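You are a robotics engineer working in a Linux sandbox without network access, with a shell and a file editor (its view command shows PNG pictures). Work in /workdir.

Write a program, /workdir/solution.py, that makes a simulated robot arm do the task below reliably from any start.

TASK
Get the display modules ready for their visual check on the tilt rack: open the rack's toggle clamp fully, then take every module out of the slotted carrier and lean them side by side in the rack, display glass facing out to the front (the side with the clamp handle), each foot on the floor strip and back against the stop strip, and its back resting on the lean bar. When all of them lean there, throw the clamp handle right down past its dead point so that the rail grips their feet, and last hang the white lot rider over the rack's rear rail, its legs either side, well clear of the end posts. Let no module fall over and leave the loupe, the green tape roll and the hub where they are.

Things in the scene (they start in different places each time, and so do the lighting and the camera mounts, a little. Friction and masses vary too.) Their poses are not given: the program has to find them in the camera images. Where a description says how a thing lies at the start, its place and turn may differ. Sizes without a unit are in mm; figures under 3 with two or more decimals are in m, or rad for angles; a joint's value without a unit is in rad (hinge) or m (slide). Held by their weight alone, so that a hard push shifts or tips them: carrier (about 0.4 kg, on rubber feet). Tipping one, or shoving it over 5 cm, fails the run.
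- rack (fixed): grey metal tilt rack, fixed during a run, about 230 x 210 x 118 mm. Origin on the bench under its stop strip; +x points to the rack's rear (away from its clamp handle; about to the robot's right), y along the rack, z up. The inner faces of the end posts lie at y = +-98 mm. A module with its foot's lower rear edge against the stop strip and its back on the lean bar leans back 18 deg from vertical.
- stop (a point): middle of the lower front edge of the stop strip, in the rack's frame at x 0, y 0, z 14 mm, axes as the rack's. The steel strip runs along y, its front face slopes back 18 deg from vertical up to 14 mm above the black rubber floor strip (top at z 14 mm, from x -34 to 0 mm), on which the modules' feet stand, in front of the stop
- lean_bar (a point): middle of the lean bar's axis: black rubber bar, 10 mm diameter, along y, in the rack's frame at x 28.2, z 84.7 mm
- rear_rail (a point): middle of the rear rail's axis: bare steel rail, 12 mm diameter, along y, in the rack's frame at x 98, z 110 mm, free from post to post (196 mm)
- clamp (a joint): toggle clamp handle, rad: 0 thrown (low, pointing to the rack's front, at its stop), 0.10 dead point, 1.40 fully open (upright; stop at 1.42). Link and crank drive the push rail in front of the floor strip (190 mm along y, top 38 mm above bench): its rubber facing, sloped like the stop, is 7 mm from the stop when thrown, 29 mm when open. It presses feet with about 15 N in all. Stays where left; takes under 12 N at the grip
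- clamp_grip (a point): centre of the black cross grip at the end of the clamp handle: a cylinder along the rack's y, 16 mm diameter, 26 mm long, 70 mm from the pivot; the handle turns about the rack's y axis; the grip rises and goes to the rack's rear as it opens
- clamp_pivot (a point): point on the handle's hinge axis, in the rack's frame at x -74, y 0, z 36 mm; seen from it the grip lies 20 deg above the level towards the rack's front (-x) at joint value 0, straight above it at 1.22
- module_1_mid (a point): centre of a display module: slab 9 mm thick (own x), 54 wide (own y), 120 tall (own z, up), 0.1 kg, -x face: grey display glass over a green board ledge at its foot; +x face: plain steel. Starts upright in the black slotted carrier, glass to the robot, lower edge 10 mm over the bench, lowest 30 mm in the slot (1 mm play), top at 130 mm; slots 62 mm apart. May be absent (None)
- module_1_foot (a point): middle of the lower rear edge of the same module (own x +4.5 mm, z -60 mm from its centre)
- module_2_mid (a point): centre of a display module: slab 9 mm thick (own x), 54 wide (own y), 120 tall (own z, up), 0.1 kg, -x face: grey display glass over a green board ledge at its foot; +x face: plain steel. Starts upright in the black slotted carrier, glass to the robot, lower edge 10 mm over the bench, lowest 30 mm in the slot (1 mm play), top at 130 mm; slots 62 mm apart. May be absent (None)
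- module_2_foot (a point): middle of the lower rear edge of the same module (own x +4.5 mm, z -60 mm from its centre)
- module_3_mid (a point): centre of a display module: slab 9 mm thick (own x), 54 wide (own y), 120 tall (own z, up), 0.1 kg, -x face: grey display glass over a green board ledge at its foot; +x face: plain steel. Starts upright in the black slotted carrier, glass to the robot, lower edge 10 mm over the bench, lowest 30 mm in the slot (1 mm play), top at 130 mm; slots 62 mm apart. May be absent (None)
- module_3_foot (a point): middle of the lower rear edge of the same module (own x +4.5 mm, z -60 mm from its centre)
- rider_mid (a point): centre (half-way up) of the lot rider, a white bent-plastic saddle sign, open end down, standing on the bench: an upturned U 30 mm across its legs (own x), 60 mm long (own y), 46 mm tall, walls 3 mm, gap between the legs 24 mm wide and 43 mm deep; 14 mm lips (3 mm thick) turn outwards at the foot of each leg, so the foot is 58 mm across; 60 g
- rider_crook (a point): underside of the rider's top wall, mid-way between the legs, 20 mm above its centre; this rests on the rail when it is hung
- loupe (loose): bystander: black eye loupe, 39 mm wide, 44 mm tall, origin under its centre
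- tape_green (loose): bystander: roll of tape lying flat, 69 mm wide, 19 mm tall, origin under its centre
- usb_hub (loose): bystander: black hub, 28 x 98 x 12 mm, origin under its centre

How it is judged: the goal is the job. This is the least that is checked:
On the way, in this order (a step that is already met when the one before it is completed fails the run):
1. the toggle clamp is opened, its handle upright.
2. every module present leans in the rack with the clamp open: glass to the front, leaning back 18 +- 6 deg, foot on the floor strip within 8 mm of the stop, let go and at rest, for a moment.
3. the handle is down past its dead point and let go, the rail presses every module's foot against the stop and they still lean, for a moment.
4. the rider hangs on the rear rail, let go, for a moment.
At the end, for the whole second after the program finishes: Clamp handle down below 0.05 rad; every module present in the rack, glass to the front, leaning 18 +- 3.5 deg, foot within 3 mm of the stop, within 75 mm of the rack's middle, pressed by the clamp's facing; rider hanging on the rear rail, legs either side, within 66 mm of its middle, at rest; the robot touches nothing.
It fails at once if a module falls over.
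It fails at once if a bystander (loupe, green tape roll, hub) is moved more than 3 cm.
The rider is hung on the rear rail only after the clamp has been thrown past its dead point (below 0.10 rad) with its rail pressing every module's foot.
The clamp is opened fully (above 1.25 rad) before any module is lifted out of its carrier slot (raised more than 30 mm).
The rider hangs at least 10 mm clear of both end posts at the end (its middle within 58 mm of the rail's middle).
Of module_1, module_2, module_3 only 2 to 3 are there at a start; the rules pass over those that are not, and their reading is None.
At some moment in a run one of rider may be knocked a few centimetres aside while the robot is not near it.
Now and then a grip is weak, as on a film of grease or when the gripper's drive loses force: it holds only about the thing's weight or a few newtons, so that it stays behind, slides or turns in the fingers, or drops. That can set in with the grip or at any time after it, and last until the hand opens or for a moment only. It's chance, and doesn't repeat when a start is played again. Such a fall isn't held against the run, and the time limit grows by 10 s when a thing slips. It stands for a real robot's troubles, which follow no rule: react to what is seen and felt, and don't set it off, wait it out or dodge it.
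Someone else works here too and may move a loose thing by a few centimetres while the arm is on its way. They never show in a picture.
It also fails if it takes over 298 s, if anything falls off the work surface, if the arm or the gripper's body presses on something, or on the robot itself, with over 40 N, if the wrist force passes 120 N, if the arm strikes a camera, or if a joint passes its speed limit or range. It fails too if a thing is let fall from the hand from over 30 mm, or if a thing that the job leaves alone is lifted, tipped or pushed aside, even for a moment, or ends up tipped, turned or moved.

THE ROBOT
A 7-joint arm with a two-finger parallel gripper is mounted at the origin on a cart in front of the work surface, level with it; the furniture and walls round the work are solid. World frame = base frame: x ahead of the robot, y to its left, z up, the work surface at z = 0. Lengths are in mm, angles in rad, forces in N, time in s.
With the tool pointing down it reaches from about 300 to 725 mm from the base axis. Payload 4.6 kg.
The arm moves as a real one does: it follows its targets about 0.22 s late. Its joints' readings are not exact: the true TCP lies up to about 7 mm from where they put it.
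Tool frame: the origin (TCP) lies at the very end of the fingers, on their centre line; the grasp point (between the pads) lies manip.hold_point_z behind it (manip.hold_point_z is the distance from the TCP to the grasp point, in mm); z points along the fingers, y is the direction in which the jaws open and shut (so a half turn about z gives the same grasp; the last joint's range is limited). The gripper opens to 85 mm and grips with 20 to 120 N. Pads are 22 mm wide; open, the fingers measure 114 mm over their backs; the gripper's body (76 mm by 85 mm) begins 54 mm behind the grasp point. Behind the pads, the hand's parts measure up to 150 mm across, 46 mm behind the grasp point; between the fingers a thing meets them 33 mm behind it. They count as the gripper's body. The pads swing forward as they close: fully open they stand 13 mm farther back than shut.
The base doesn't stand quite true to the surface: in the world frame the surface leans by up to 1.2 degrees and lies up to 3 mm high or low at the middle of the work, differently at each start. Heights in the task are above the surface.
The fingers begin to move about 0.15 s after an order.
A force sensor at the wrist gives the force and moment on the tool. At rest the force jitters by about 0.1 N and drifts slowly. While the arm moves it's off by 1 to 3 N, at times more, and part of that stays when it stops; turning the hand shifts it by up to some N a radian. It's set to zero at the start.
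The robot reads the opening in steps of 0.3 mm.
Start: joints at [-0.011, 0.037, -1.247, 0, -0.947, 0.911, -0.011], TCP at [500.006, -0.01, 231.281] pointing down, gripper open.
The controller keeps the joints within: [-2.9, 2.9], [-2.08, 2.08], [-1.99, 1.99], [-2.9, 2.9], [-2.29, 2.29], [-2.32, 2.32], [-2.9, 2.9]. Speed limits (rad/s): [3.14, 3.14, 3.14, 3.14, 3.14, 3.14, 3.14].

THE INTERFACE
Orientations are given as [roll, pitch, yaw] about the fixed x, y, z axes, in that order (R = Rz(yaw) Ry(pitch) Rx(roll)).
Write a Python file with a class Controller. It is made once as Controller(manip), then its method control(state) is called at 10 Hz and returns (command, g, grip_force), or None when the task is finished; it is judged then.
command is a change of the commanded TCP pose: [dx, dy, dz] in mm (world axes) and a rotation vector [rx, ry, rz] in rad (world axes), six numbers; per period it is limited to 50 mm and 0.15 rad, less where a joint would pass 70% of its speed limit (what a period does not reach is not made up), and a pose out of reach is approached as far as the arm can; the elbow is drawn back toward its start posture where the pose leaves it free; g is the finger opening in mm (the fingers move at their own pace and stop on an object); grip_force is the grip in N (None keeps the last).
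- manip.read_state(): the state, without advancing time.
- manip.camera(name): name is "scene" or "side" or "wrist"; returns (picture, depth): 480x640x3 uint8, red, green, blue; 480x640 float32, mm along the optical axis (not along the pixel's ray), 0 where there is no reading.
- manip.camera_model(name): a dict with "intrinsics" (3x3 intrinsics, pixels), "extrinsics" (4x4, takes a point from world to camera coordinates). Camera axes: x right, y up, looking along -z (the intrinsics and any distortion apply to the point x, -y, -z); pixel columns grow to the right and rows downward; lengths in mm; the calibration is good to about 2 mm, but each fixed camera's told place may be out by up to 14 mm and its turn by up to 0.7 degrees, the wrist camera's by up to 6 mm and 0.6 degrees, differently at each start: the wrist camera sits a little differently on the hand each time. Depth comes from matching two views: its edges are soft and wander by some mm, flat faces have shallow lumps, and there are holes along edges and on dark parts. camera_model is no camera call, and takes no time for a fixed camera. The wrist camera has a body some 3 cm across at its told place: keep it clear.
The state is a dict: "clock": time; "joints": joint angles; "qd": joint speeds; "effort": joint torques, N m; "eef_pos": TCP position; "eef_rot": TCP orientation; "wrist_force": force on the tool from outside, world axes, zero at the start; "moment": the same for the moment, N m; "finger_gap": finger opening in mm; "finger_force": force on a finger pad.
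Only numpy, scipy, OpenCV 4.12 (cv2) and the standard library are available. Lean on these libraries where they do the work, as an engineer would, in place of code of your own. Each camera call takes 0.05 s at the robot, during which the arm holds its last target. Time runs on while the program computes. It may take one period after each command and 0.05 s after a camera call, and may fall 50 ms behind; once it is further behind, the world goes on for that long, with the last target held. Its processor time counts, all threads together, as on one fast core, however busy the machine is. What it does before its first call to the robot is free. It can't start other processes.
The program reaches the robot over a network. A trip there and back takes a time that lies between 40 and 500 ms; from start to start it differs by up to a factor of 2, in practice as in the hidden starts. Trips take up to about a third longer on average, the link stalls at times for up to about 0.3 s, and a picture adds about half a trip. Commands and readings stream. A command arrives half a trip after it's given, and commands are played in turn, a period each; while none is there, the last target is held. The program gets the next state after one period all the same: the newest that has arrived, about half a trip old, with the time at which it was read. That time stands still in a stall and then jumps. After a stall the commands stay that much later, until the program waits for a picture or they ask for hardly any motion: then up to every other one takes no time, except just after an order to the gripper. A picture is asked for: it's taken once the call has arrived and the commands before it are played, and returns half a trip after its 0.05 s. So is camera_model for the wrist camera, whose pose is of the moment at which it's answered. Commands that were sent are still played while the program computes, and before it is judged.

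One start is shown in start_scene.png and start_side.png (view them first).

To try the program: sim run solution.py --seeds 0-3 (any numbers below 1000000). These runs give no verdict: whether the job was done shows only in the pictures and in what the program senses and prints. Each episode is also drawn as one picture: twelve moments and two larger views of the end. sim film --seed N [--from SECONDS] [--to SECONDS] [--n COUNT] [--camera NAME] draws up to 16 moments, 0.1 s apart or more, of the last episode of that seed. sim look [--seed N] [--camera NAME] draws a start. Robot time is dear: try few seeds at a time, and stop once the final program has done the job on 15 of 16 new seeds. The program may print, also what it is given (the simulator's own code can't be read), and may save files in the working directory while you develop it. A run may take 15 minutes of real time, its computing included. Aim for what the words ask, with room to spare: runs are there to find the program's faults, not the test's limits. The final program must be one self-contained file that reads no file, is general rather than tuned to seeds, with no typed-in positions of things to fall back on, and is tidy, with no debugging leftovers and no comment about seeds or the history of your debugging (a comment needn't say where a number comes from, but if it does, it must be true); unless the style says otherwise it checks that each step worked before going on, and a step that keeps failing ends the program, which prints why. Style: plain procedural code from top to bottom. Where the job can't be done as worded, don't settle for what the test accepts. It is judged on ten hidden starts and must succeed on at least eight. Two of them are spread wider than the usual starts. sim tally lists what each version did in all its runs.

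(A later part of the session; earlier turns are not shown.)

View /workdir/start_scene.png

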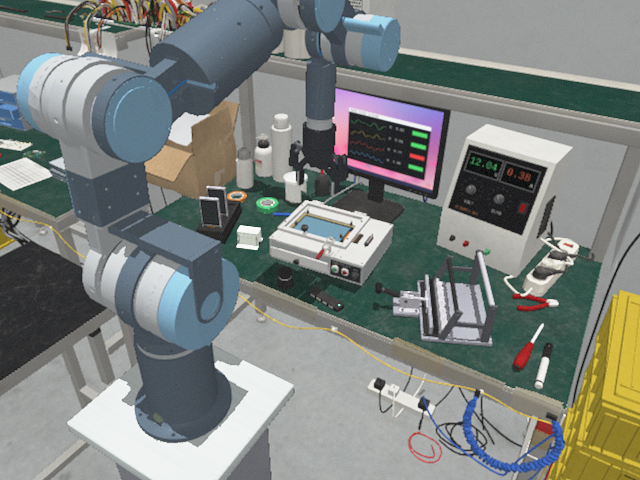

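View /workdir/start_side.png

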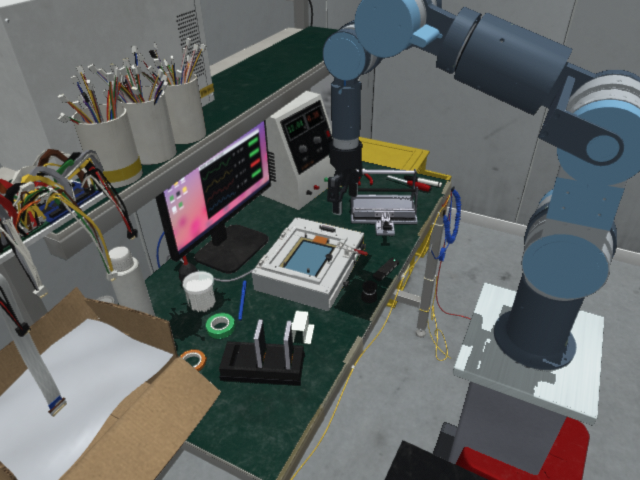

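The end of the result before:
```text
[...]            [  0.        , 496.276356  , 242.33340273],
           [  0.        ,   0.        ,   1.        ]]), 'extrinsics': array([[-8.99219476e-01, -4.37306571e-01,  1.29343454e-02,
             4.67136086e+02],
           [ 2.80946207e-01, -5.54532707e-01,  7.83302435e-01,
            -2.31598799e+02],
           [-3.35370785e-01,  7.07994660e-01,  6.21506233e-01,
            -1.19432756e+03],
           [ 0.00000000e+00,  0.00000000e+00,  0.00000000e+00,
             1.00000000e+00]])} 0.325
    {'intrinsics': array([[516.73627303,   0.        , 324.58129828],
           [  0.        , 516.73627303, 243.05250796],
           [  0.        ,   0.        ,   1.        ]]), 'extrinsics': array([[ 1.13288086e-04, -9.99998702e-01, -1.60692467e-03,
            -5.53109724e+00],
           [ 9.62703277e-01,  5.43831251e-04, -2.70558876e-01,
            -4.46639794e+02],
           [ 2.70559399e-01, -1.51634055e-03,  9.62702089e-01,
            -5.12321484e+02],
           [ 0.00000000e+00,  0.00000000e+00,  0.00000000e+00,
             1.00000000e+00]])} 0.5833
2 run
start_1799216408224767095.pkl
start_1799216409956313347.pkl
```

```bash
cd /workdir; cat > viz.py <<'E'
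import numpy as np, cv2, pickle, glob
def cloud(dep,cm):
    K=cm['intrinsics'];E=np.linalg.inv(cm['extrinsics'])
    v,u=np.mgrid[:480,:640]
    P=np.stack([(u-K[0,2])/K[0,0]*dep,-(v-K[1,2])/K[1,1]*dep,-dep],-1)
    return P@E[:3,:3].T+E[:3,3]
def top(P,rgb,ok,x0=250,x1=950,y0=-650,y1=650,s=1.0,zmax=400,zs=200,r=1):
    p=P[ok];c=rgb[ok];m=(p[:,0]>x0)&(p[:,0]<x1)&(p[:,1]>y0)&(p[:,1]<y1)&(p[:,2]<zmax)&(p[:,2]>-30)
    p=p[m];c=c[m];o=np.argsort(p[:,2]);p=p[o];c=c[o]
    H=int((x1-x0)*s)+4;W=int((y1-y0)*s)+4
    a=np.zeros((H,W,3),np.uint8);h=np.full((H,W),-99.)
    i=((x1-p[:,0])*s).astype(int);j=((y1-p[:,1])*s).astype(int)
    for di in range(r+1):
        for dj in range(r+1):
            b=np.full((H,W),-99.);b[i+di,j+dj]=p[:,2];cc=a.copy();cc[i+di,j+dj]=c[:,::-1]
            u=b>h;h[u]=b[u];a[u]=cc[u]
    hc=cv2.applyColorMap(np.clip((h+10)/zs*255,0,255).astype(np.uint8),cv2.COLORMAP_TURBO);hc[h<-90]=0
    return a,hc
E
python3 -c "
from viz import *
d=pickle.load(open(sorted(glob.glob('data/start*'))[1],'rb'))
o=[]
for c in ('scene','side'):
    rgb,dep,cm=d[c];P=cloud(dep,cm);print(np.linalg.inv(cm['extrinsics'])[:3,3])
    o.append(np.vstack(top(P,rgb,dep>0,s=.75,zmax=600,zs=300)))
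print(np.linalg.inv(d['wrist'][2]['extrinsics']))
cv2.imwrite('pics/m.png',np.hstack(o))
"
```

View /workdir/pics/m.png

```text
[-449.69855828 -602.99482105  827.79028344]
[ 51.93670304 906.30834489 899.90576791]
[[ 1.18132366e-04  9.62790624e-01  2.70248405e-01  5.68593188e+02]
 [-9.99998704e-01  5.47688222e-04 -1.51407692e-03 -6.06948157e+00]
 [-1.60575093e-03 -2.70247875e-01  9.62789441e-01  3.72612823e+02]
 [ 0.00000000e+00  0.00000000e+00  0.00000000e+00  1.00000000e+00]]
```

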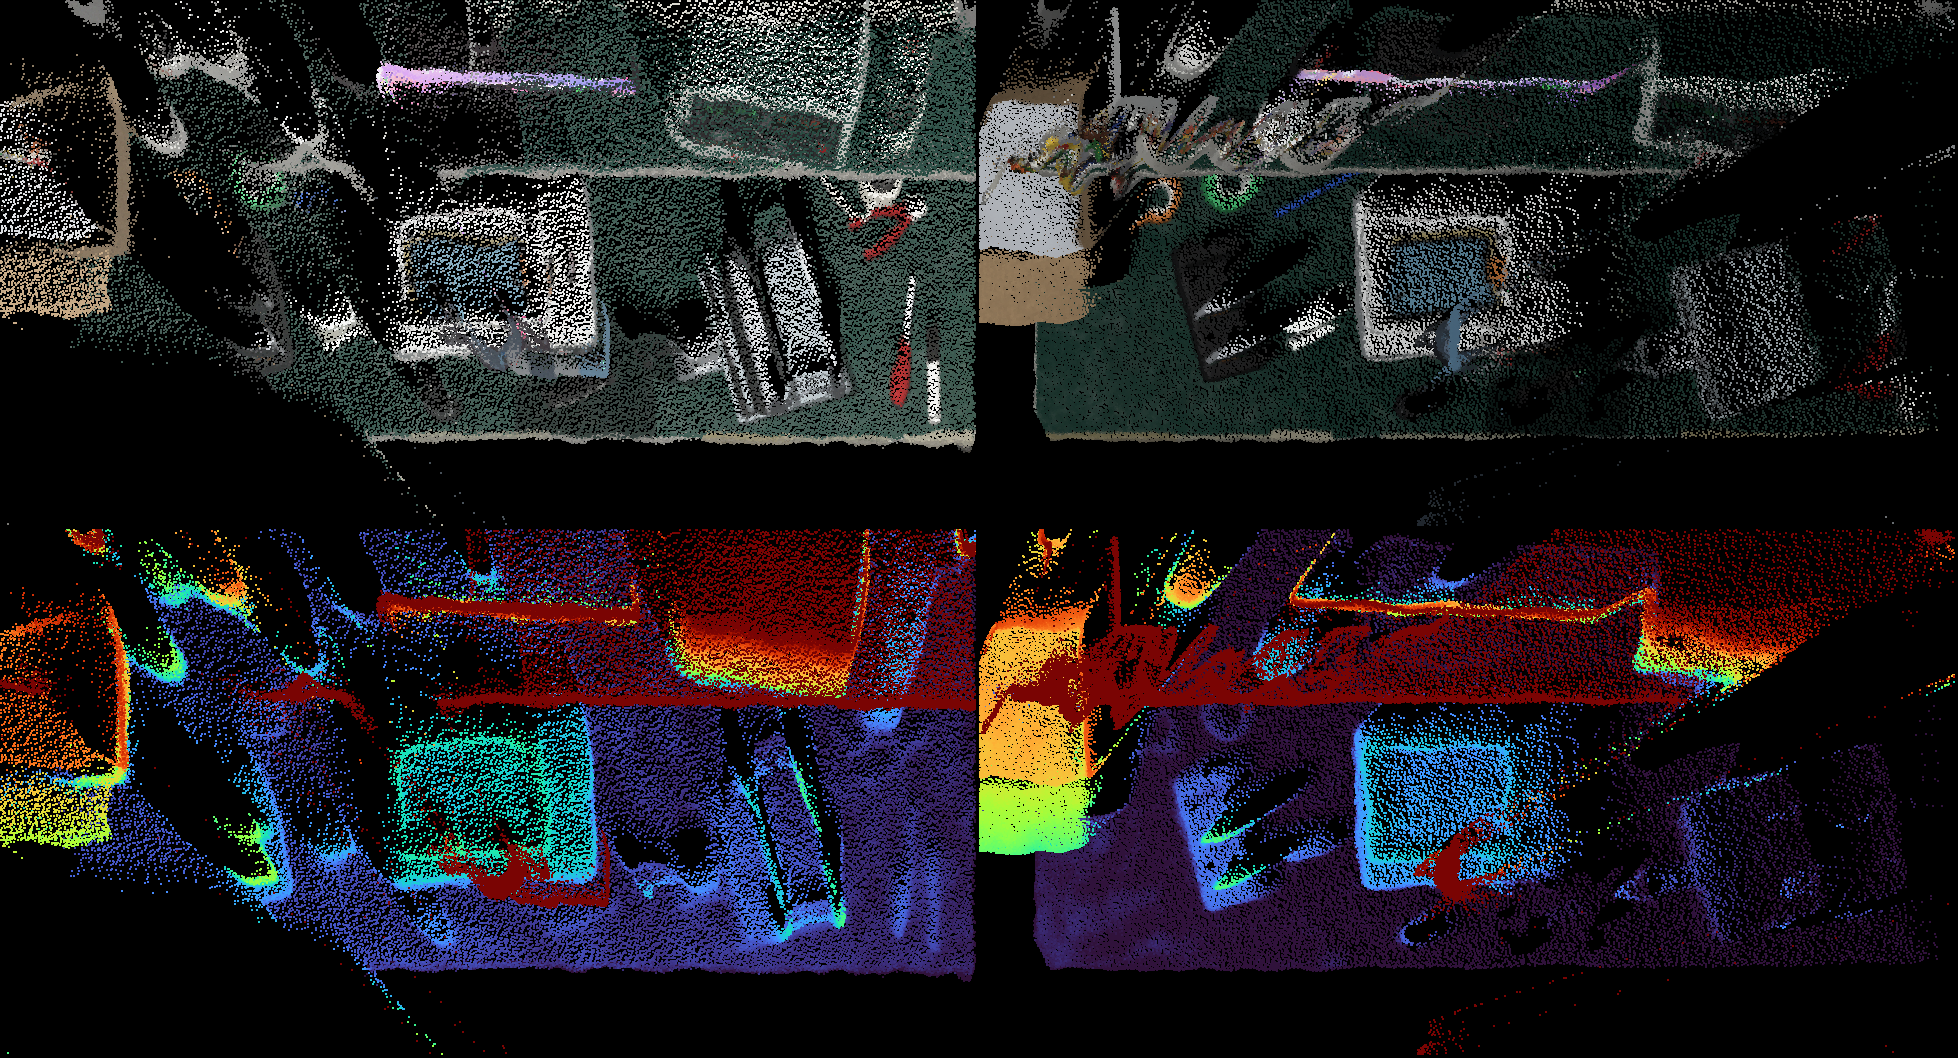

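```bash
cd /workdir; python3 -c "
from viz import *
d=pickle.load(open(sorted(glob.glob('data/start*'))[1],'rb'))
for c in ('scene','side'):
    rgb,dep,cm=d[c];P=cloud(dep,cm)[dep>0]
    m=(P[:,0]>700)&(P[:,0]<740)&(P[:,1]<-100)&(P[:,1]>-500)&(P[:,2]>300);print(np.percentile(P[m],[1,10,50,90,99],axis=0))
    m=(P[:,0]>400)&(P[:,0]<720)&(P[:,1]<600)&(P[:,1]>400)&(P[:,2]>160);print(np.percentile(P[m],[1,10,50,90,99],axis=0))
    m=(P[:,0]>600)&(P[:,0]<740)&(P[:,1]<600)&(P[:,1]>100)&(P[:,2]>300);print(np.percentile(P[m],[1,10,50,90,99],axis=0))
"
cat > p1.py <<'E'
import numpy as np, pickle, time
from scipy.spatial.transform import Rotation as Rot
def down(yaw): return Rot.from_euler('xyz',[np.pi,0,np.radians(yaw)])
class Controller:
    def __init__(s,m):
        s.m=m; s.g=85; s.gen=None; s.log=[]; s.shots=[]
    def move(s,p,R,v=250,w=1.0):
        p=np.array(p,float);p0=s.p.copy();R0=s.R;rv=(R*R0.inv()).as_rotvec()
        n=int(max(np.linalg.norm(p-p0)/v,np.linalg.norm(rv)/w,.3)*15)
        for i in range(1,n+1):
            t=i/n;t=t*t*(3-2*t);q=p0+(p-p0)*t;Q=Rot.from_rotvec(rv*t)*R0
            c=np.r_[q-s.p,(Q*s.R.inv()).as_rotvec()];s.p=q;s.R=Q
            yield c
        for i in range(8): yield np.zeros(6)
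    def shot(s,n,c='wrist'):
        s.shots.append((n,*s.m.camera(c),s.m.camera_model(c),s.m.read_state()))
        st=s.shots[-1][-1];print(n,st['clock'],(st['eef_pos']-s.p).round(2),st['joints'].round(2),st['wrist_force'].round(1),st['finger_gap'])
    def run(s):
        s.shot('scene','scene');s.shot('side','side');s.shot('start')
        for n,p,y in [('a',(500,0,290),0),('b',(500,-330,290),0),('c',(500,-350,190),15),('d',(480,-300,190),105),('e',(500,300,290),0),('f',(520,300,200),15),('g',(520,300,200),105)]:
            if n=='e': yield from s.move((500,0,290),down(0))
            yield from s.move(p,down(y)); s.shot(n)
        for g in (50,30,9,0):
            s.g=g
            for i in range(12): yield np.zeros(6)
            s.shot(f'g{g}')
        yield from s.move((500,-380,230),Rot.from_rotvec(np.radians(18)*np.array([.966,.259,0]))*down(15)); s.shot('tilt');s.shot('scene2','scene')
        pickle.dump((s.shots,s.log),open(f'data/p1_{time.time_ns()}.pkl','wb'))
    def control(s,st):
        if s.gen is None:
            s.p=st['eef_pos'].copy();s.R=Rot.from_euler('xyz',st['eef_rot']);s.gen=s.run()
        s.log.append((st,s.p.copy()))
        c=next(s.gen,None)
        return None if c is None else (c,s.g,30)
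E
sim run p1.py --seeds 1
```

```text
[[ 712.597631   -497.24521722  416.32151404]
 [ 716.51280729 -470.00652776  426.92606551]
 [ 721.78671098 -322.47668443  448.036325  ]
 [ 730.94255145 -147.16443287  465.36891024]
 [ 738.99949316 -104.69031786  471.64714093]]
[[554.96649441 480.24552242 160.8033502 ]
 [573.88056088 484.65287768 165.74275331]
 [648.20852439 502.12263807 201.02572354]
 [703.64391902 584.21974639 245.29741532]
 [718.45586086 598.37971816 555.18600949]]
[[623.13863342 133.87049466 396.1548281 ]
 [704.71981046 185.65596803 441.06177766]
 [728.15268443 241.10141903 472.82245339]
 [735.67489129 298.49685833 535.83339727]
 [739.59755786 596.71962775 572.60645559]]
[[ 709.85598439 -310.9711503   384.85670418]
 [ 719.28549372 -273.50568194  401.38899503]
 [ 723.21544274 -184.45003451  428.52202979]
 [ 733.51278815 -115.63359104  446.52434727]
 [ 739.34233444 -102.45329581  455.49262445]]
[[612.381237   405.85935708 167.31957346]
 [626.9226089  460.37932597 181.45284077]
 [694.33476753 523.60184164 206.21981337]
 [718.29210715 581.31433171 470.05940779]
 [719.86140722 598.39028504 512.28307294]]
[[694.86951661 119.600623   398.60938015]
 [716.69552636 219.55551719 423.23510099]
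 [725.57826862 408.54255116 471.36297538]
 [736.33105402 564.34169328 542.96504737]
 [739.58359824 594.8425393  567.9933566 ]]
seed 1: ran (33.93 s)
  peaks (forces smoothed over 0.04 s; joint_speed as a share of its limit): {'wrist_N': 0.83, 'joint_speed': 0.42}
  printed:
    scene 0.1333 [-0.    0.01  0.  ] [-0.01  0.04 -1.25  0.   -0.95  0.91 -0.01] [ 0.   0.  -0.1] 85.43999999999998
    side 0.325 [ 0.07 -0.    0.02] [-0.01  0.04 -1.25  0.   -0.95  0.91 -0.01] [-0.   0.1 -0. ] 85.43999999999998
    start 0.5833 [0.07 0.   0.02] [-0.01  0.04 -1.25  0.   -0.95  0.91 -0.01] [-0.1  0.  -0.1] 85.43999999999998
    a 2.05 [0.19 0.02 0.2 ] [-0.01  0.06 -1.1   0.   -0.95  1.03 -0.01] [0.1 0.2 0.1] 84.90599999999999
    b 5.025 [ 0.4  -0.18  0.59] [-0.59  0.38 -0.79  0.   -0.76  1.21 -0.59] [-0.1  0.1 -0. ] 84.90599999999999
    c 6.6917 [ 0.23 -0.03  0.17] [-0.62  0.38 -0.99  0.   -0.75  1.02 -0.88] [0.5 0.7 0.4] 84.90599999999999
    d 10.0667 [0.13 0.02 0.18] [-0.57  0.24 -1.14  0.   -0.83  0.93 -2.4 ] [ 0.1  4.9 -0. ] 84.90599999999999
    e 16.4333 [0.36 0.02 0.48] [ 0.53  0.33 -0.84 -0.   -0.79  1.18  0.53] [-0.1 -0.1  0.1] 84.90599999999999
    f 18.0167 [ 0.43 -0.03  0.3 ] [ 0.51  0.35 -1.   -0.   -0.77  1.02  0.25] [0.5 0.7 0.1] 84.90599999999999
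    g 21.4 [ 0.2  -0.03  0.26] [ 0.51  0.35 -1.    0.   -0.78  1.01 -1.32] [0.2 5.  0. ] 84.90599999999999
    g50 22.875 [ 0.2  -0.03  0.26] [ 0.51  0.35 -1.    0.   -0.78  1.01 -1.32] [0.2 4.8 0.3] 49.928999999999995
    g30 24.35 [ 0.2  -0.03  0.25] [ 0.51  0.35 -1.    0.   -0.78  1.01 -1.32] [0.1 4.7 0.5] 29.904
    g9 25.825 [ 0.19 -0.03  0.22] [ 0.51  0.35 -1.    0.   -0.78  1.01 -1.32] [0.2 4.6 0.2] 9.078
    g0 27.3083 [ 0.19 -0.04  0.27] [ 0.51  0.35 -1.    0.   -0.78  1.01 -1.32] [0.2 4.6 0. ] 0.0
    tilt 32.4 [0.3  0.04 0.26] [-0.77  0.85 -0.39  0.19 -0.5   1.66 -0.95] [ 0.7 -0.  -0.8] 0.0
    scene2 32.5833 [0.27 0.05 0.27] [-0.77  0.85 -0.39  0.19 -0.5   1.66 -0.95] [ 0.5  0.2 -0.5] 0.0
seed 1 drawn, picture: /workdir/pics/film_3_1.png
1 run
```

```bash
cd /workdir; cat >> viz.py <<'E'
def dcol(dep,lo=100,hi=480):
    h=cv2.applyColorMap(np.clip((dep-lo)/(hi-lo)*255,0,255).astype(np.uint8),cv2.COLORMAP_TURBO);h[dep==0]=0;return h
def zcol(dep,cm,lo=-10,hi=150):
    h=cv2.applyColorMap(np.clip((cloud(dep,cm)[...,2]-lo)/(hi-lo)*255,0,255).astype(np.uint8),cv2.COLORMAP_TURBO);h[dep==0]=0;return h
E
python3 -c "
from viz import *
S,L=pickle.load(open(sorted(glob.glob('data/p1*'))[-1],'rb'))
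S={s[0]:s for s in S}
for f,ns in (('m',('b','c','d')),('m2',('e','f','g')),('m3',('g30','g0','tilt'))):
  cv2.imwrite(f'pics/{f}.png',np.hstack([np.vstack([S[n][1][...,::-1],zcol(S[n][2],S[n][3],hi=150 if f!='m3' else 260)]) for n in ns]))
"
```

View /workdir/pics/m.png

View /workdir/pics/m2.png

View /workdir/pics/m3.png

View /workdir/pics/film_3_1.png

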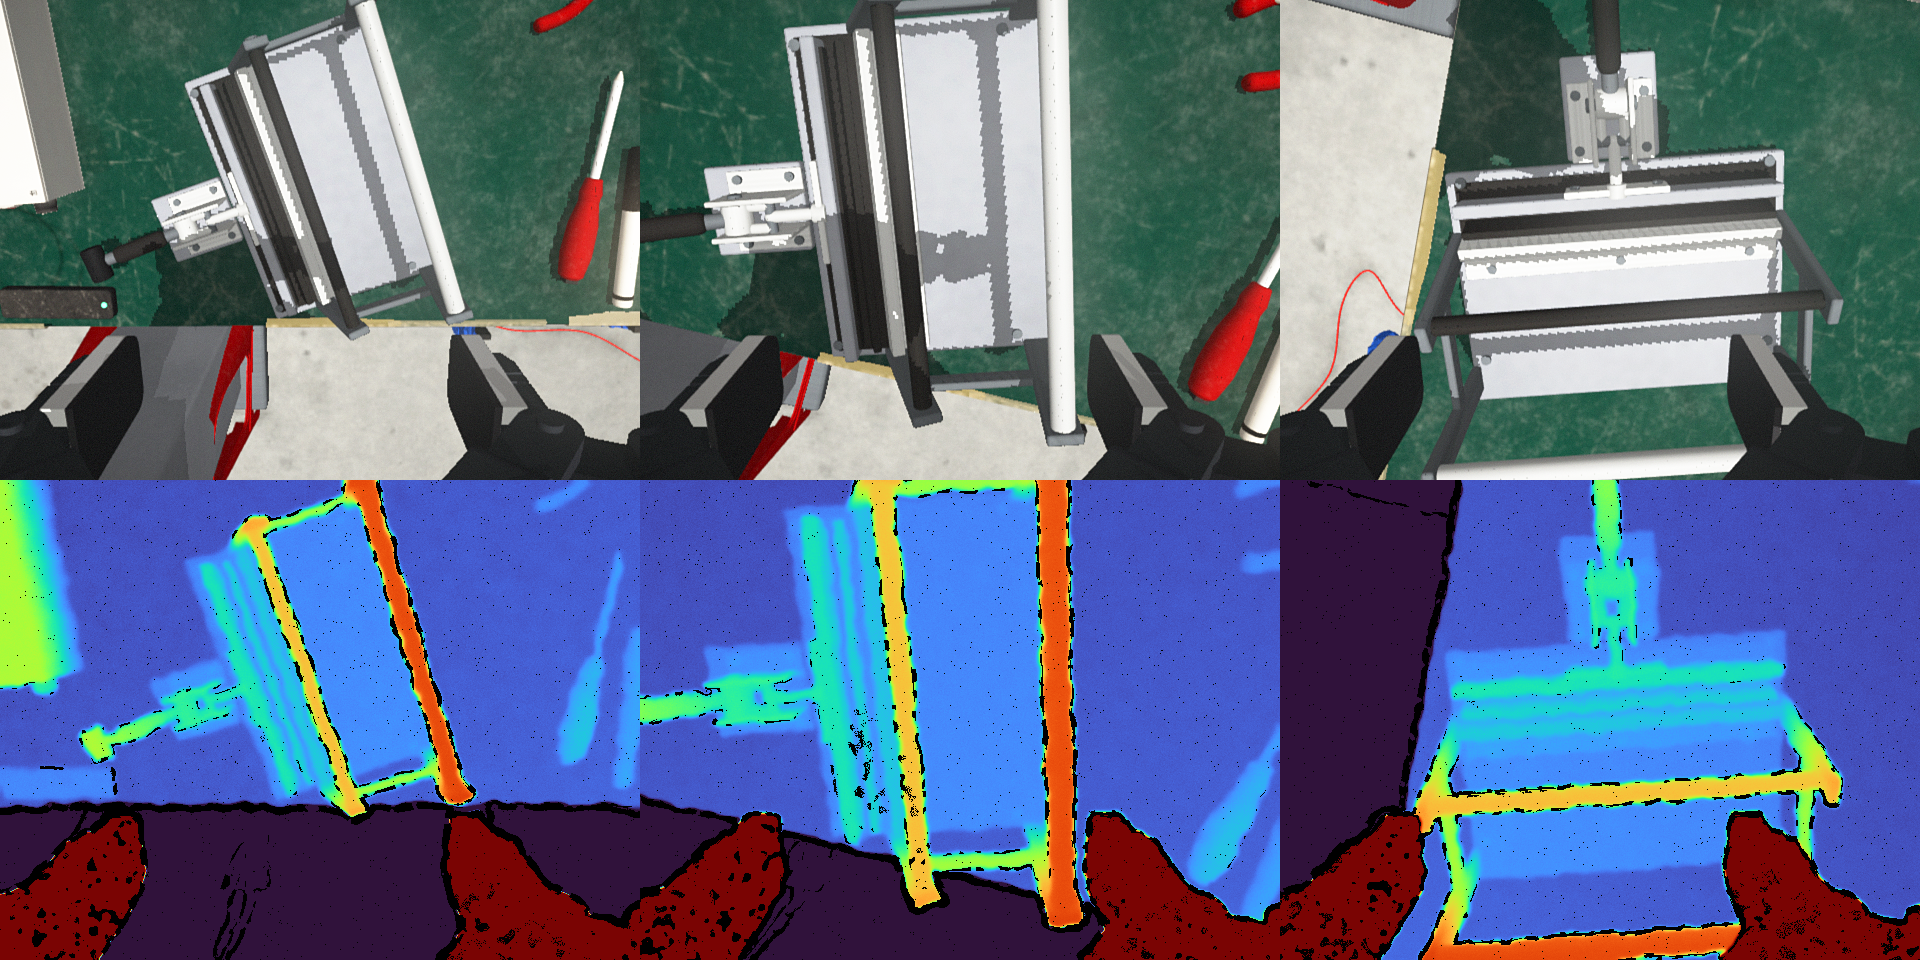

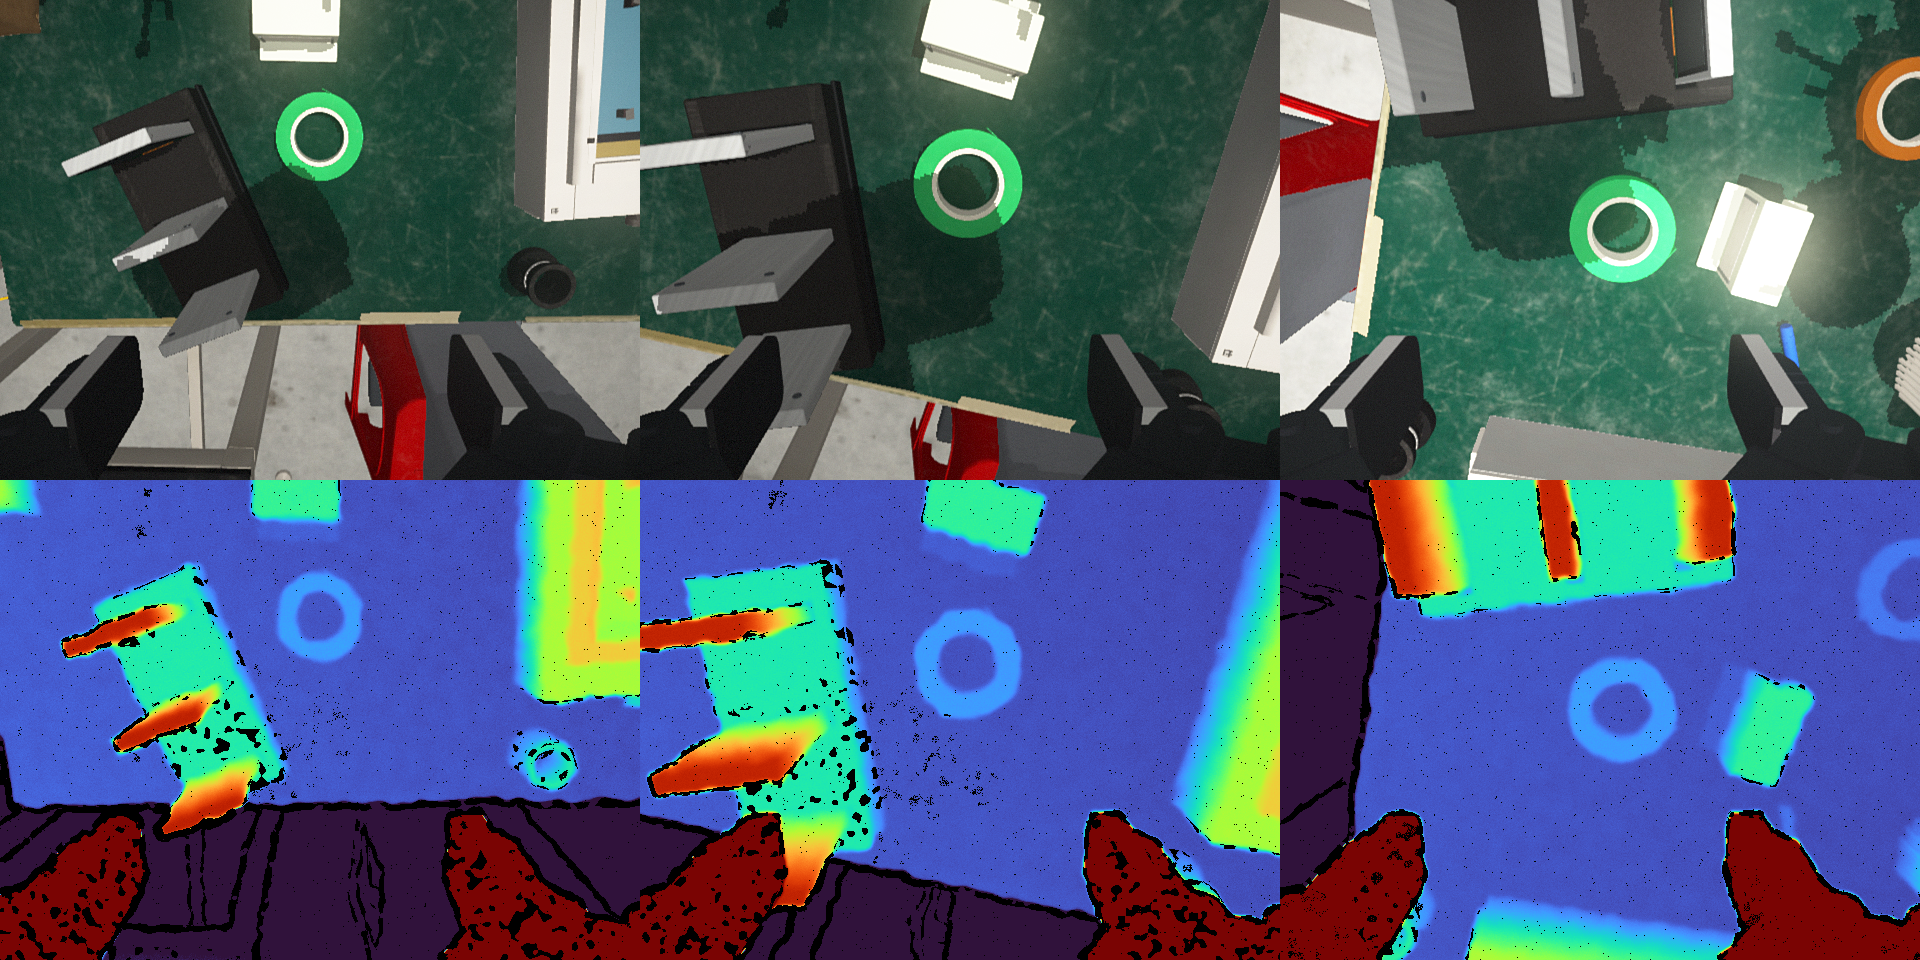

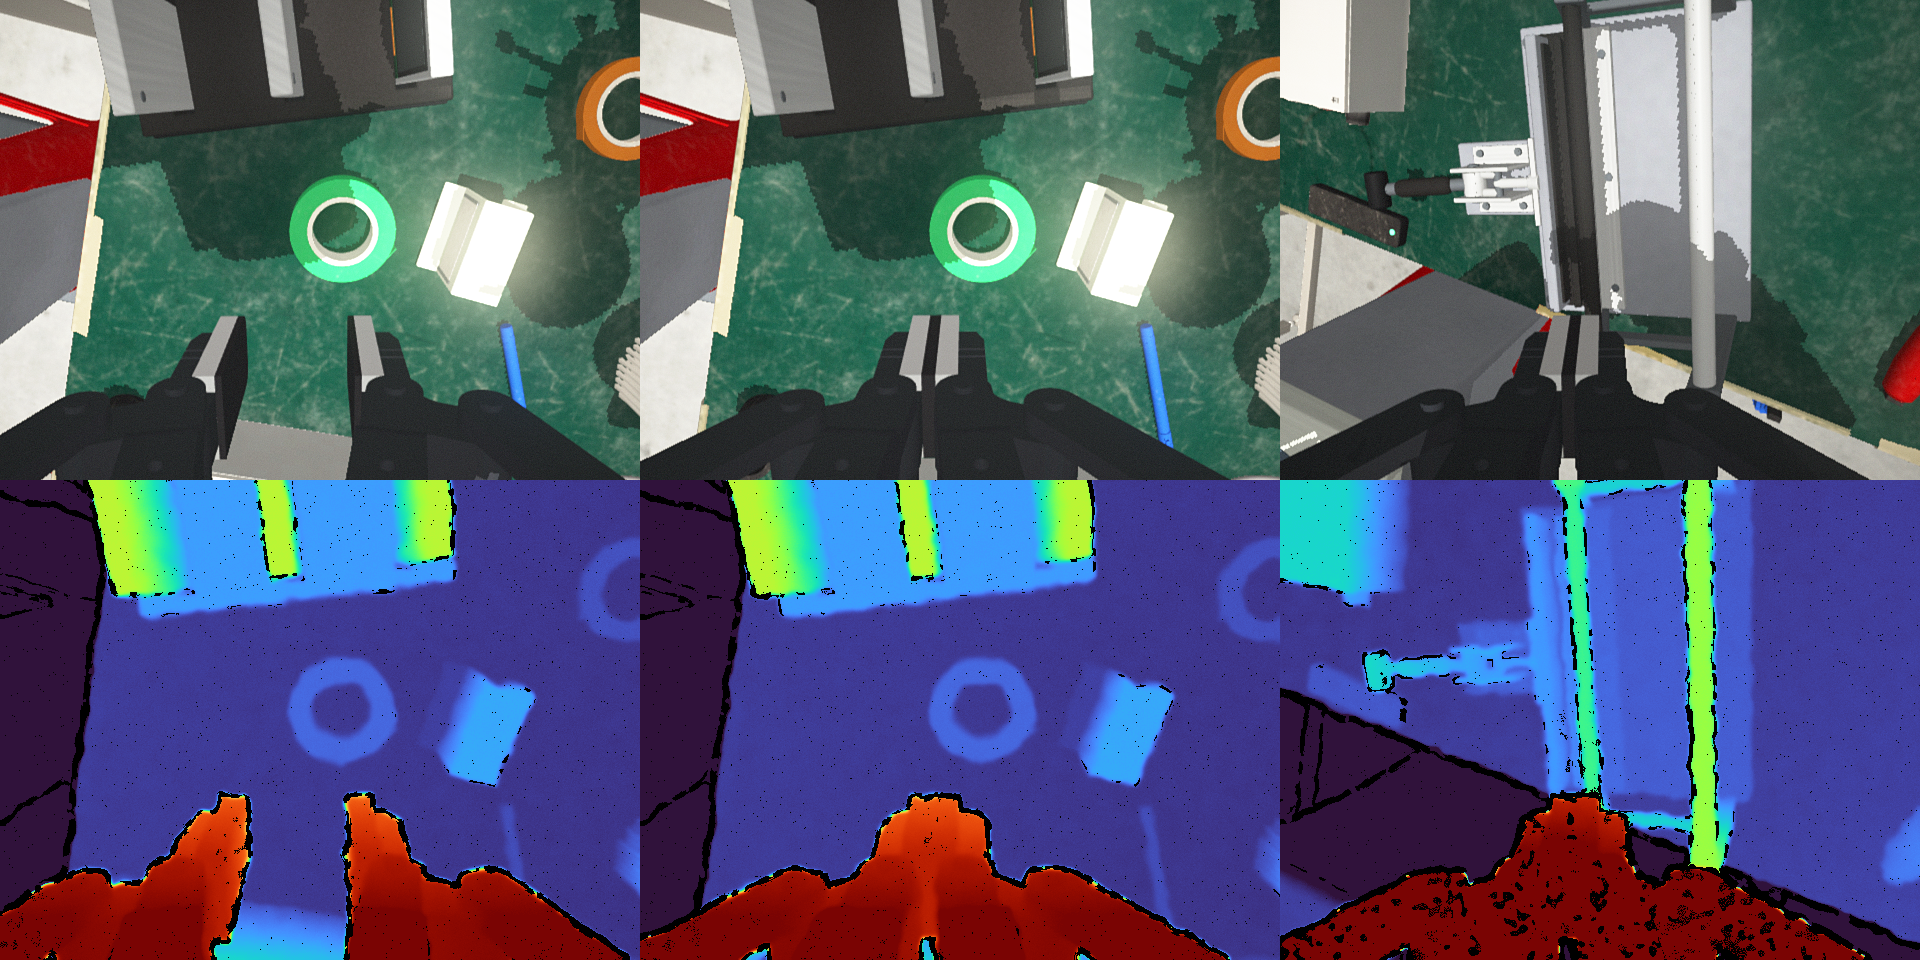

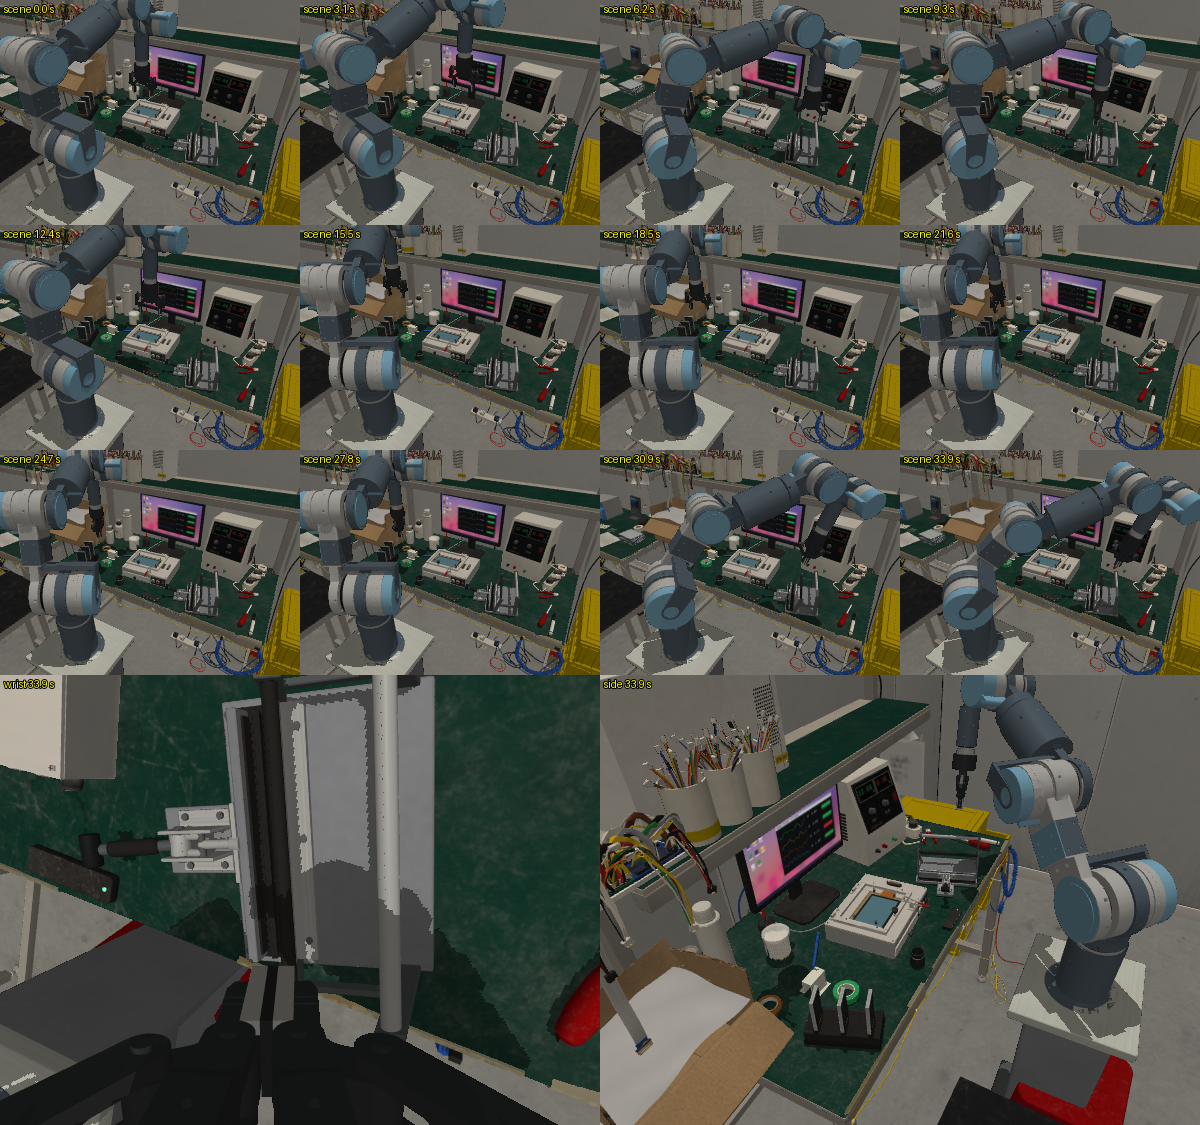

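```bash
cd /workdir; cat > kin.py <<'E'
from viz import *
from scipy.spatial.transform import Rotation as Rot
from scipy.optimize import least_squares
S,L=pickle.load(open(sorted(glob.glob('data/p1*'))[0],'rb'))
Q=np.array([l[0]['joints'] for l in L]);P=np.array([l[0]['eef_pos'] for l in L]);RR=Rot.from_euler('xyz',[l[0]['eef_rot'] for l in L])
AX=np.array([[0,0,1],[0,1,0],[0,-1,0],[0,0,1],[0,-1,0],[0,1,0],[0,0,1.]])
def fk(q,x,pts=False):
    off=[[0,0,0],[x[0],0,x[1]],[x[2],0,x[3]],[x[4],0,0],[x[5],0,x[6]],[x[7],0,x[8]],[x[9],0,0]]
    R=Rot.identity();p=np.zeros(3);o=[]
    for i in range(7):
        p=p+R.apply(off[i]);o.append(p);R=R*Rot.from_rotvec(np.multiply.outer(q[...,i],AX[i]))
    p=p+R.apply([0,0,x[10]])
    return (o+[p]) if pts else (p,R)
if __name__=='__main__':
    p,R=fk(Q,np.ones(11));print((R.inv()*RR).as_rotvec()[::40].round(3))
    r=least_squares(lambda x:np.r_[(fk(Q,x)[0]-P).ravel(),1e-4*x],np.ones(11)*100);print(r.x.round(1),np.abs(r.fun).max())
    print(np.array(fk(Q[0],r.x,True)).round(),np.array(fk(Q[-1],r.x,True)).round())
    for l in L[30:56]: print(round(l[0]['clock'],3),l[0]['eef_pos'].round(1),l[1].round(1),l[0]['wrist_force'].round(1))
    print([round(l[0]['finger_gap'],1) for l in L[175:235]])
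E
python3 kin.py
python3 -c "
from viz import *
from scipy.spatial.transform import Rotation as Rot
S,L=pickle.load(open(sorted(glob.glob('data/p1*'))[-1],'rb'))
o=[]
for n,rgb,dep,cm,st in S:
    if 'scene' in n or n=='side': continue
    T=np.eye(4);T[:3,:3]=Rot.from_euler('xyz',st['eef_rot']).as_matrix();T[:3,3]=st['eef_pos']
    X=np.linalg.inv(T)@np.linalg.inv(cm['extrinsics']);print(n,X[:3,3].round(2),Rot.from_matrix(X[:3,:3]).as_euler('xyz',degrees=True).round(2))
    P=cloud(dep,cm);g=(rgb[...,1]>rgb[...,0]*1.4)&(dep>0)&(abs(P[...,2])<20)
    p=P[g];A=np.c_[p[:,:2]-[500,0],np.ones(len(p))];w=np.ones(len(p),bool)
    for i in range(5):
        c=np.linalg.lstsq(A[w],p[w,2],rcond=None)[0];r=p[:,2]-A@c;w=abs(r)<2.5*r[w].std()
    print('    plane',np.degrees(c[:2]).round(2),c[2].round(1),r[w].std().round(2),p[w].mean(0).round(1))
    if n in('g0','g30','g50'):
        o.append(cv2.resize(rgb[290:470,170:410,::-1],None,fx=2.7,fy=2.7,interpolation=cv2.INTER_CUBIC))
        Pt=(P-T[:3,3])@T[:3,:3]
        if n=='g0':
          for v in range(310,400,6): print(v,[tuple(Pt[v,u].round(1).tolist()) for u in (277,289,303)])
cv2.imwrite('pics/m.png',np.hstack(o))
"
```

View /workdir/pics/m.png

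```text
[[ 0.    -0.    -3.142]
 [ 0.     0.    -3.142]
 [ 0.     0.    -3.142]
 [-0.     0.    -3.142]
 [-0.    -0.    -3.142]
 [-0.    -0.    -3.142]
 [-0.     0.    -3.142]
 [-0.    -0.    -3.142]]
[ -9.1 289.5   5.6 282.6 -40.2  42.5 383.3  -9.8 147.3  -1.8 364.2] 5.646786008411397
[[  0.   0.   0.]
 [ -9.   0. 290.]
 [  7.  -0. 572.]
 [ -4.   0. 610.]
 [375.  -4. 678.]
 [498.  -6. 595.]
 [499.  -6. 595.]
 [499.  -6. 231.]] [[   0.    0.    0.]
 [  -7.    6.  290.]
 [ 149. -145.  471.]
 [ 140. -136.  509.]
 [ 415. -393.  593.]
 [ 528. -486.  577.]
 [ 529. -487.  577.]
 [ 500. -379.  230.]]
3.85 [ 500.5 -289.5  290.4] [ 500.  -327.4  290. ] [ 0.4  0.3 -0.7]
3.95 [ 500.4 -304.9  290.3] [ 500. -330.  290.] [-0.9 -0.6 -1.5]
4.05 [ 500.3 -316.4  290.3] [ 500. -330.  290.] [0.  0.3 0.1]
4.15 [ 500.2 -323.8  290.2] [ 500. -330.  290.] [ 0.3 -0.4  0.2]
4.25 [ 500.2 -327.4  290.3] [ 500. -330.  290.] [ 0.  -0.4 -0.2]
4.35 [ 500.2 -328.9  290.3] [ 500. -330.  290.] [-0.1  0.2  0.3]
4.45 [ 500.2 -329.5  290.4] [ 500. -330.  290.] [-0.2  0.1 -0. ]
4.55 [ 500.2 -329.8  290.3] [ 500. -330.  290.] [ 0.   0.2 -0. ]
4.65 [ 500.2 -330.   290.4] [ 500. -330.  290.] [ 0.  -0.1  0.1]
4.75 [ 500.2 -330.1  290.4] [ 500. -330.  290.] [ 0.1  0.4 -0. ]
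5.125 [ 500.4 -330.2  290.5] [ 500.  -331.5  282.6] [0.  0.1 0.1]
5.225 [ 500.2 -330.1  290. ] [ 500.  -335.2  264.1] [0.2 0.3 0.5]
5.325 [ 500.1 -330.7  286.7] [ 500. -340.  240.] [-0.5  0.   1.2]
5.425 [ 500.8 -333.1  277. ] [ 500.  -344.8  215.9] [ 0.1 -0.  -0. ]
5.525 [ 501.  -336.6  260.3] [ 500.  -348.5  197.4] [0.8 0.1 1.2]
5.625 [ 500.7 -340.5  239.4] [ 500. -350.  190.] [-0.   0.8 -0.1]
5.725 [ 500.2 -344.2  219.4] [ 500. -350.  190.] [ 0.2  0.6 -1. ]
5.825 [ 500.  -347.1  204.3] [ 500. -350.  190.] [ 0.2  0.4 -0.7]
5.925 [ 499.9 -348.6  196.2] [ 500. -350.  190.] [ 0.1  0.8 -0.9]
6.025 [ 500.1 -349.5  193. ] [ 500. -350.  190.] [ 0.5  0.5 -0.3]
6.125 [ 500.3 -349.8  191.6] [ 500. -350.  190.] [ 0.7  0.7 -0.1]
6.225 [ 500.4 -350.   191. ] [ 500. -350.  190.] [0.6 0.9 0.2]
6.325 [ 500.5 -350.2  190.7] [ 500. -350.  190.] [ 0.6  0.6 -0.1]
6.425 [ 500.6 -350.3  190.6] [ 500. -350.  190.] [0.7 0.8 0.3]
6.792 [ 500.2 -350.   190.1] [ 499.9 -349.7  190. ] [0.8 0.6 0.1]
6.892 [ 500.1 -350.   190.1] [ 499.6 -348.9  190. ] [0.5 0.5 0.1]
[84.9, 84.9, 84.9, 84.9, 84.9, 84.9, 84.9, 84.9, 84.9, 84.9, 84.9, 84.9, 84.9, 84.9, 84.9, 84.9, 84.9, 78.2, 65.9, 50.7, 49.9, 49.9, 49.9, 49.9, 49.9, 49.9, 49.9, 49.9, 49.9, 41.7, 30.2, 29.9, 29.9, 29.9, 29.9, 29.9, 29.9, 29.9, 29.9, 29.9, 29.9, 21.6, 9.3, 9.1, 9.1, 9.1, 9.1, 9.1, 9.1, 9.1, 9.1, 9.1, 9.1, 1.1, 0.0, 0.0, 0.0, 0.0, 0.0, 0.0]
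start [  68.64    6.07 -141.36] [ 1.6433e+02 -9.0000e-02  8.9990e+01]
    plane [-0.31  0.01] 4.9 0.78 [477.    3.2   5.1]
a [  68.64    6.08 -141.36] [ 1.6433e+02 -9.0000e-02  8.9990e+01]
    plane [-0.29  0.01] 5.2 0.85 [490.7  24.7   5.3]
b [  68.64    6.07 -141.36] [ 1.6433e+02 -9.0000e-02  8.9990e+01]
    plane [-0.49 -0.38] 4.0 0.86 [ 532.3 -340.8    6. ]
c [  68.65    6.07 -141.36] [ 1.6433e+02 -9.0000e-02  8.9990e+01]
    plane [-0.63 -0.43] 3.0 0.74 [ 528.3 -363.1    5.3]
d [  68.65    6.08 -141.36] [ 1.6433e+02 -9.0000e-02  8.9990e+01]
    plane [-0.61 -0.78] 1.4 0.72 [ 558.9 -274.3    4.6]
e [  68.65    6.08 -141.36] [ 1.6433e+02 -9.0000e-02  8.9990e+01]
    plane [-0.33  0.43] 3.1 0.84 [512.8 322.7   5.4]
f [  68.65    6.08 -141.36] [ 1.6433e+02 -9.0000e-02  8.9990e+01]
    plane [-0.4   0.36] 2.8 0.74 [533.2 281.9   4.3]
g [  68.65    6.08 -141.36] [ 1.6433e+02 -9.0000e-02  8.9990e+01]
    plane [-0.42  0.01] 4.8 0.73 [554.8 273.4   4.5]
g50 [  68.65    6.07 -141.37] [ 1.6433e+02 -9.0000e-02  8.9990e+01]
    plane [-0.42  0.02] 4.7 0.73 [557.2 284.4   4.4]
g30 [  68.64    6.08 -141.37] [ 1.6433e+02 -9.0000e-02  8.9990e+01]
    plane [-0.42  0.02] 4.8 0.73 [561.7 285.4   4.4]
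g9 [  68.64    6.08 -141.36] [ 1.6433e+02 -9.0000e-02  8.9990e+01]
    plane [-0.42  0.02] 4.8 0.73 [564.8 284.5   4.4]
g0 [  68.65    6.08 -141.36] [ 1.6433e+02 -9.0000e-02  8.9990e+01]
    plane [-0.41  0.02] 4.7 0.73 [565.1 282.8   4.4]
310 [(-74.9, -27.9, 195.9), (-73.4, -19.2, 192.4), (-74.5, -9.6, 195.0)]
316 [(68.6, 6.1, -141.4), (68.6, 6.1, -141.4), (68.6, 6.1, -141.4)]
322 [(8.2, -7.5, -7.8), (6.7, -4.3, -4.6), (9.0, -0.1, -9.5)]
328 [(8.6, -7.0, -12.6), (8.3, -3.8, -12.0), (9.0, 0.1, -13.5)]
334 [(8.6, -6.7, -16.4), (8.5, -3.5, -16.2), (8.6, 0.2, -16.3)]
340 [(8.6, -6.4, -19.8), (8.5, -3.3, -19.6), (8.3, 0.3, -19.3)]
346 [(9.1, -6.0, -24.2), (9.0, -3.0, -24.0), (9.1, 0.5, -24.1)]
352 [(9.3, -5.6, -27.8), (8.9, -2.8, -26.9), (9.0, 0.6, -27.1)]
358 [(9.0, -5.4, -30.2), (9.0, -2.6, -30.1), (9.2, 0.8, -30.5)]
364 [(8.7, -5.2, -32.5), (8.9, -2.4, -32.8), (8.9, 0.9, -32.8)]
370 [(9.2, -4.9, -36.2), (9.7, -2.1, -37.0), (8.7, 1.0, -35.2)]
376 [(8.5, -4.8, -37.6), (8.4, -2.1, -37.4), (9.2, 1.1, -38.8)]
382 [(7.8, -4.7, -39.0), (6.7, -2.1, -37.1), (9.7, 1.3, -42.2)]
388 [(5.8, -4.8, -38.1), (5.9, -2.1, -38.4), (9.3, 1.3, -43.9)]
394 [(5.9, -4.6, -40.7), (3.9, -2.2, -37.6), (10.1, 1.5, -47.5)]
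tilt [  68.65    6.07 -141.36] [ 1.6433e+02 -9.0000e-02  8.9990e+01]
    plane [-0.49 -0.44] 3.1 0.79 [ 506.1 -358.5    5.8]
```

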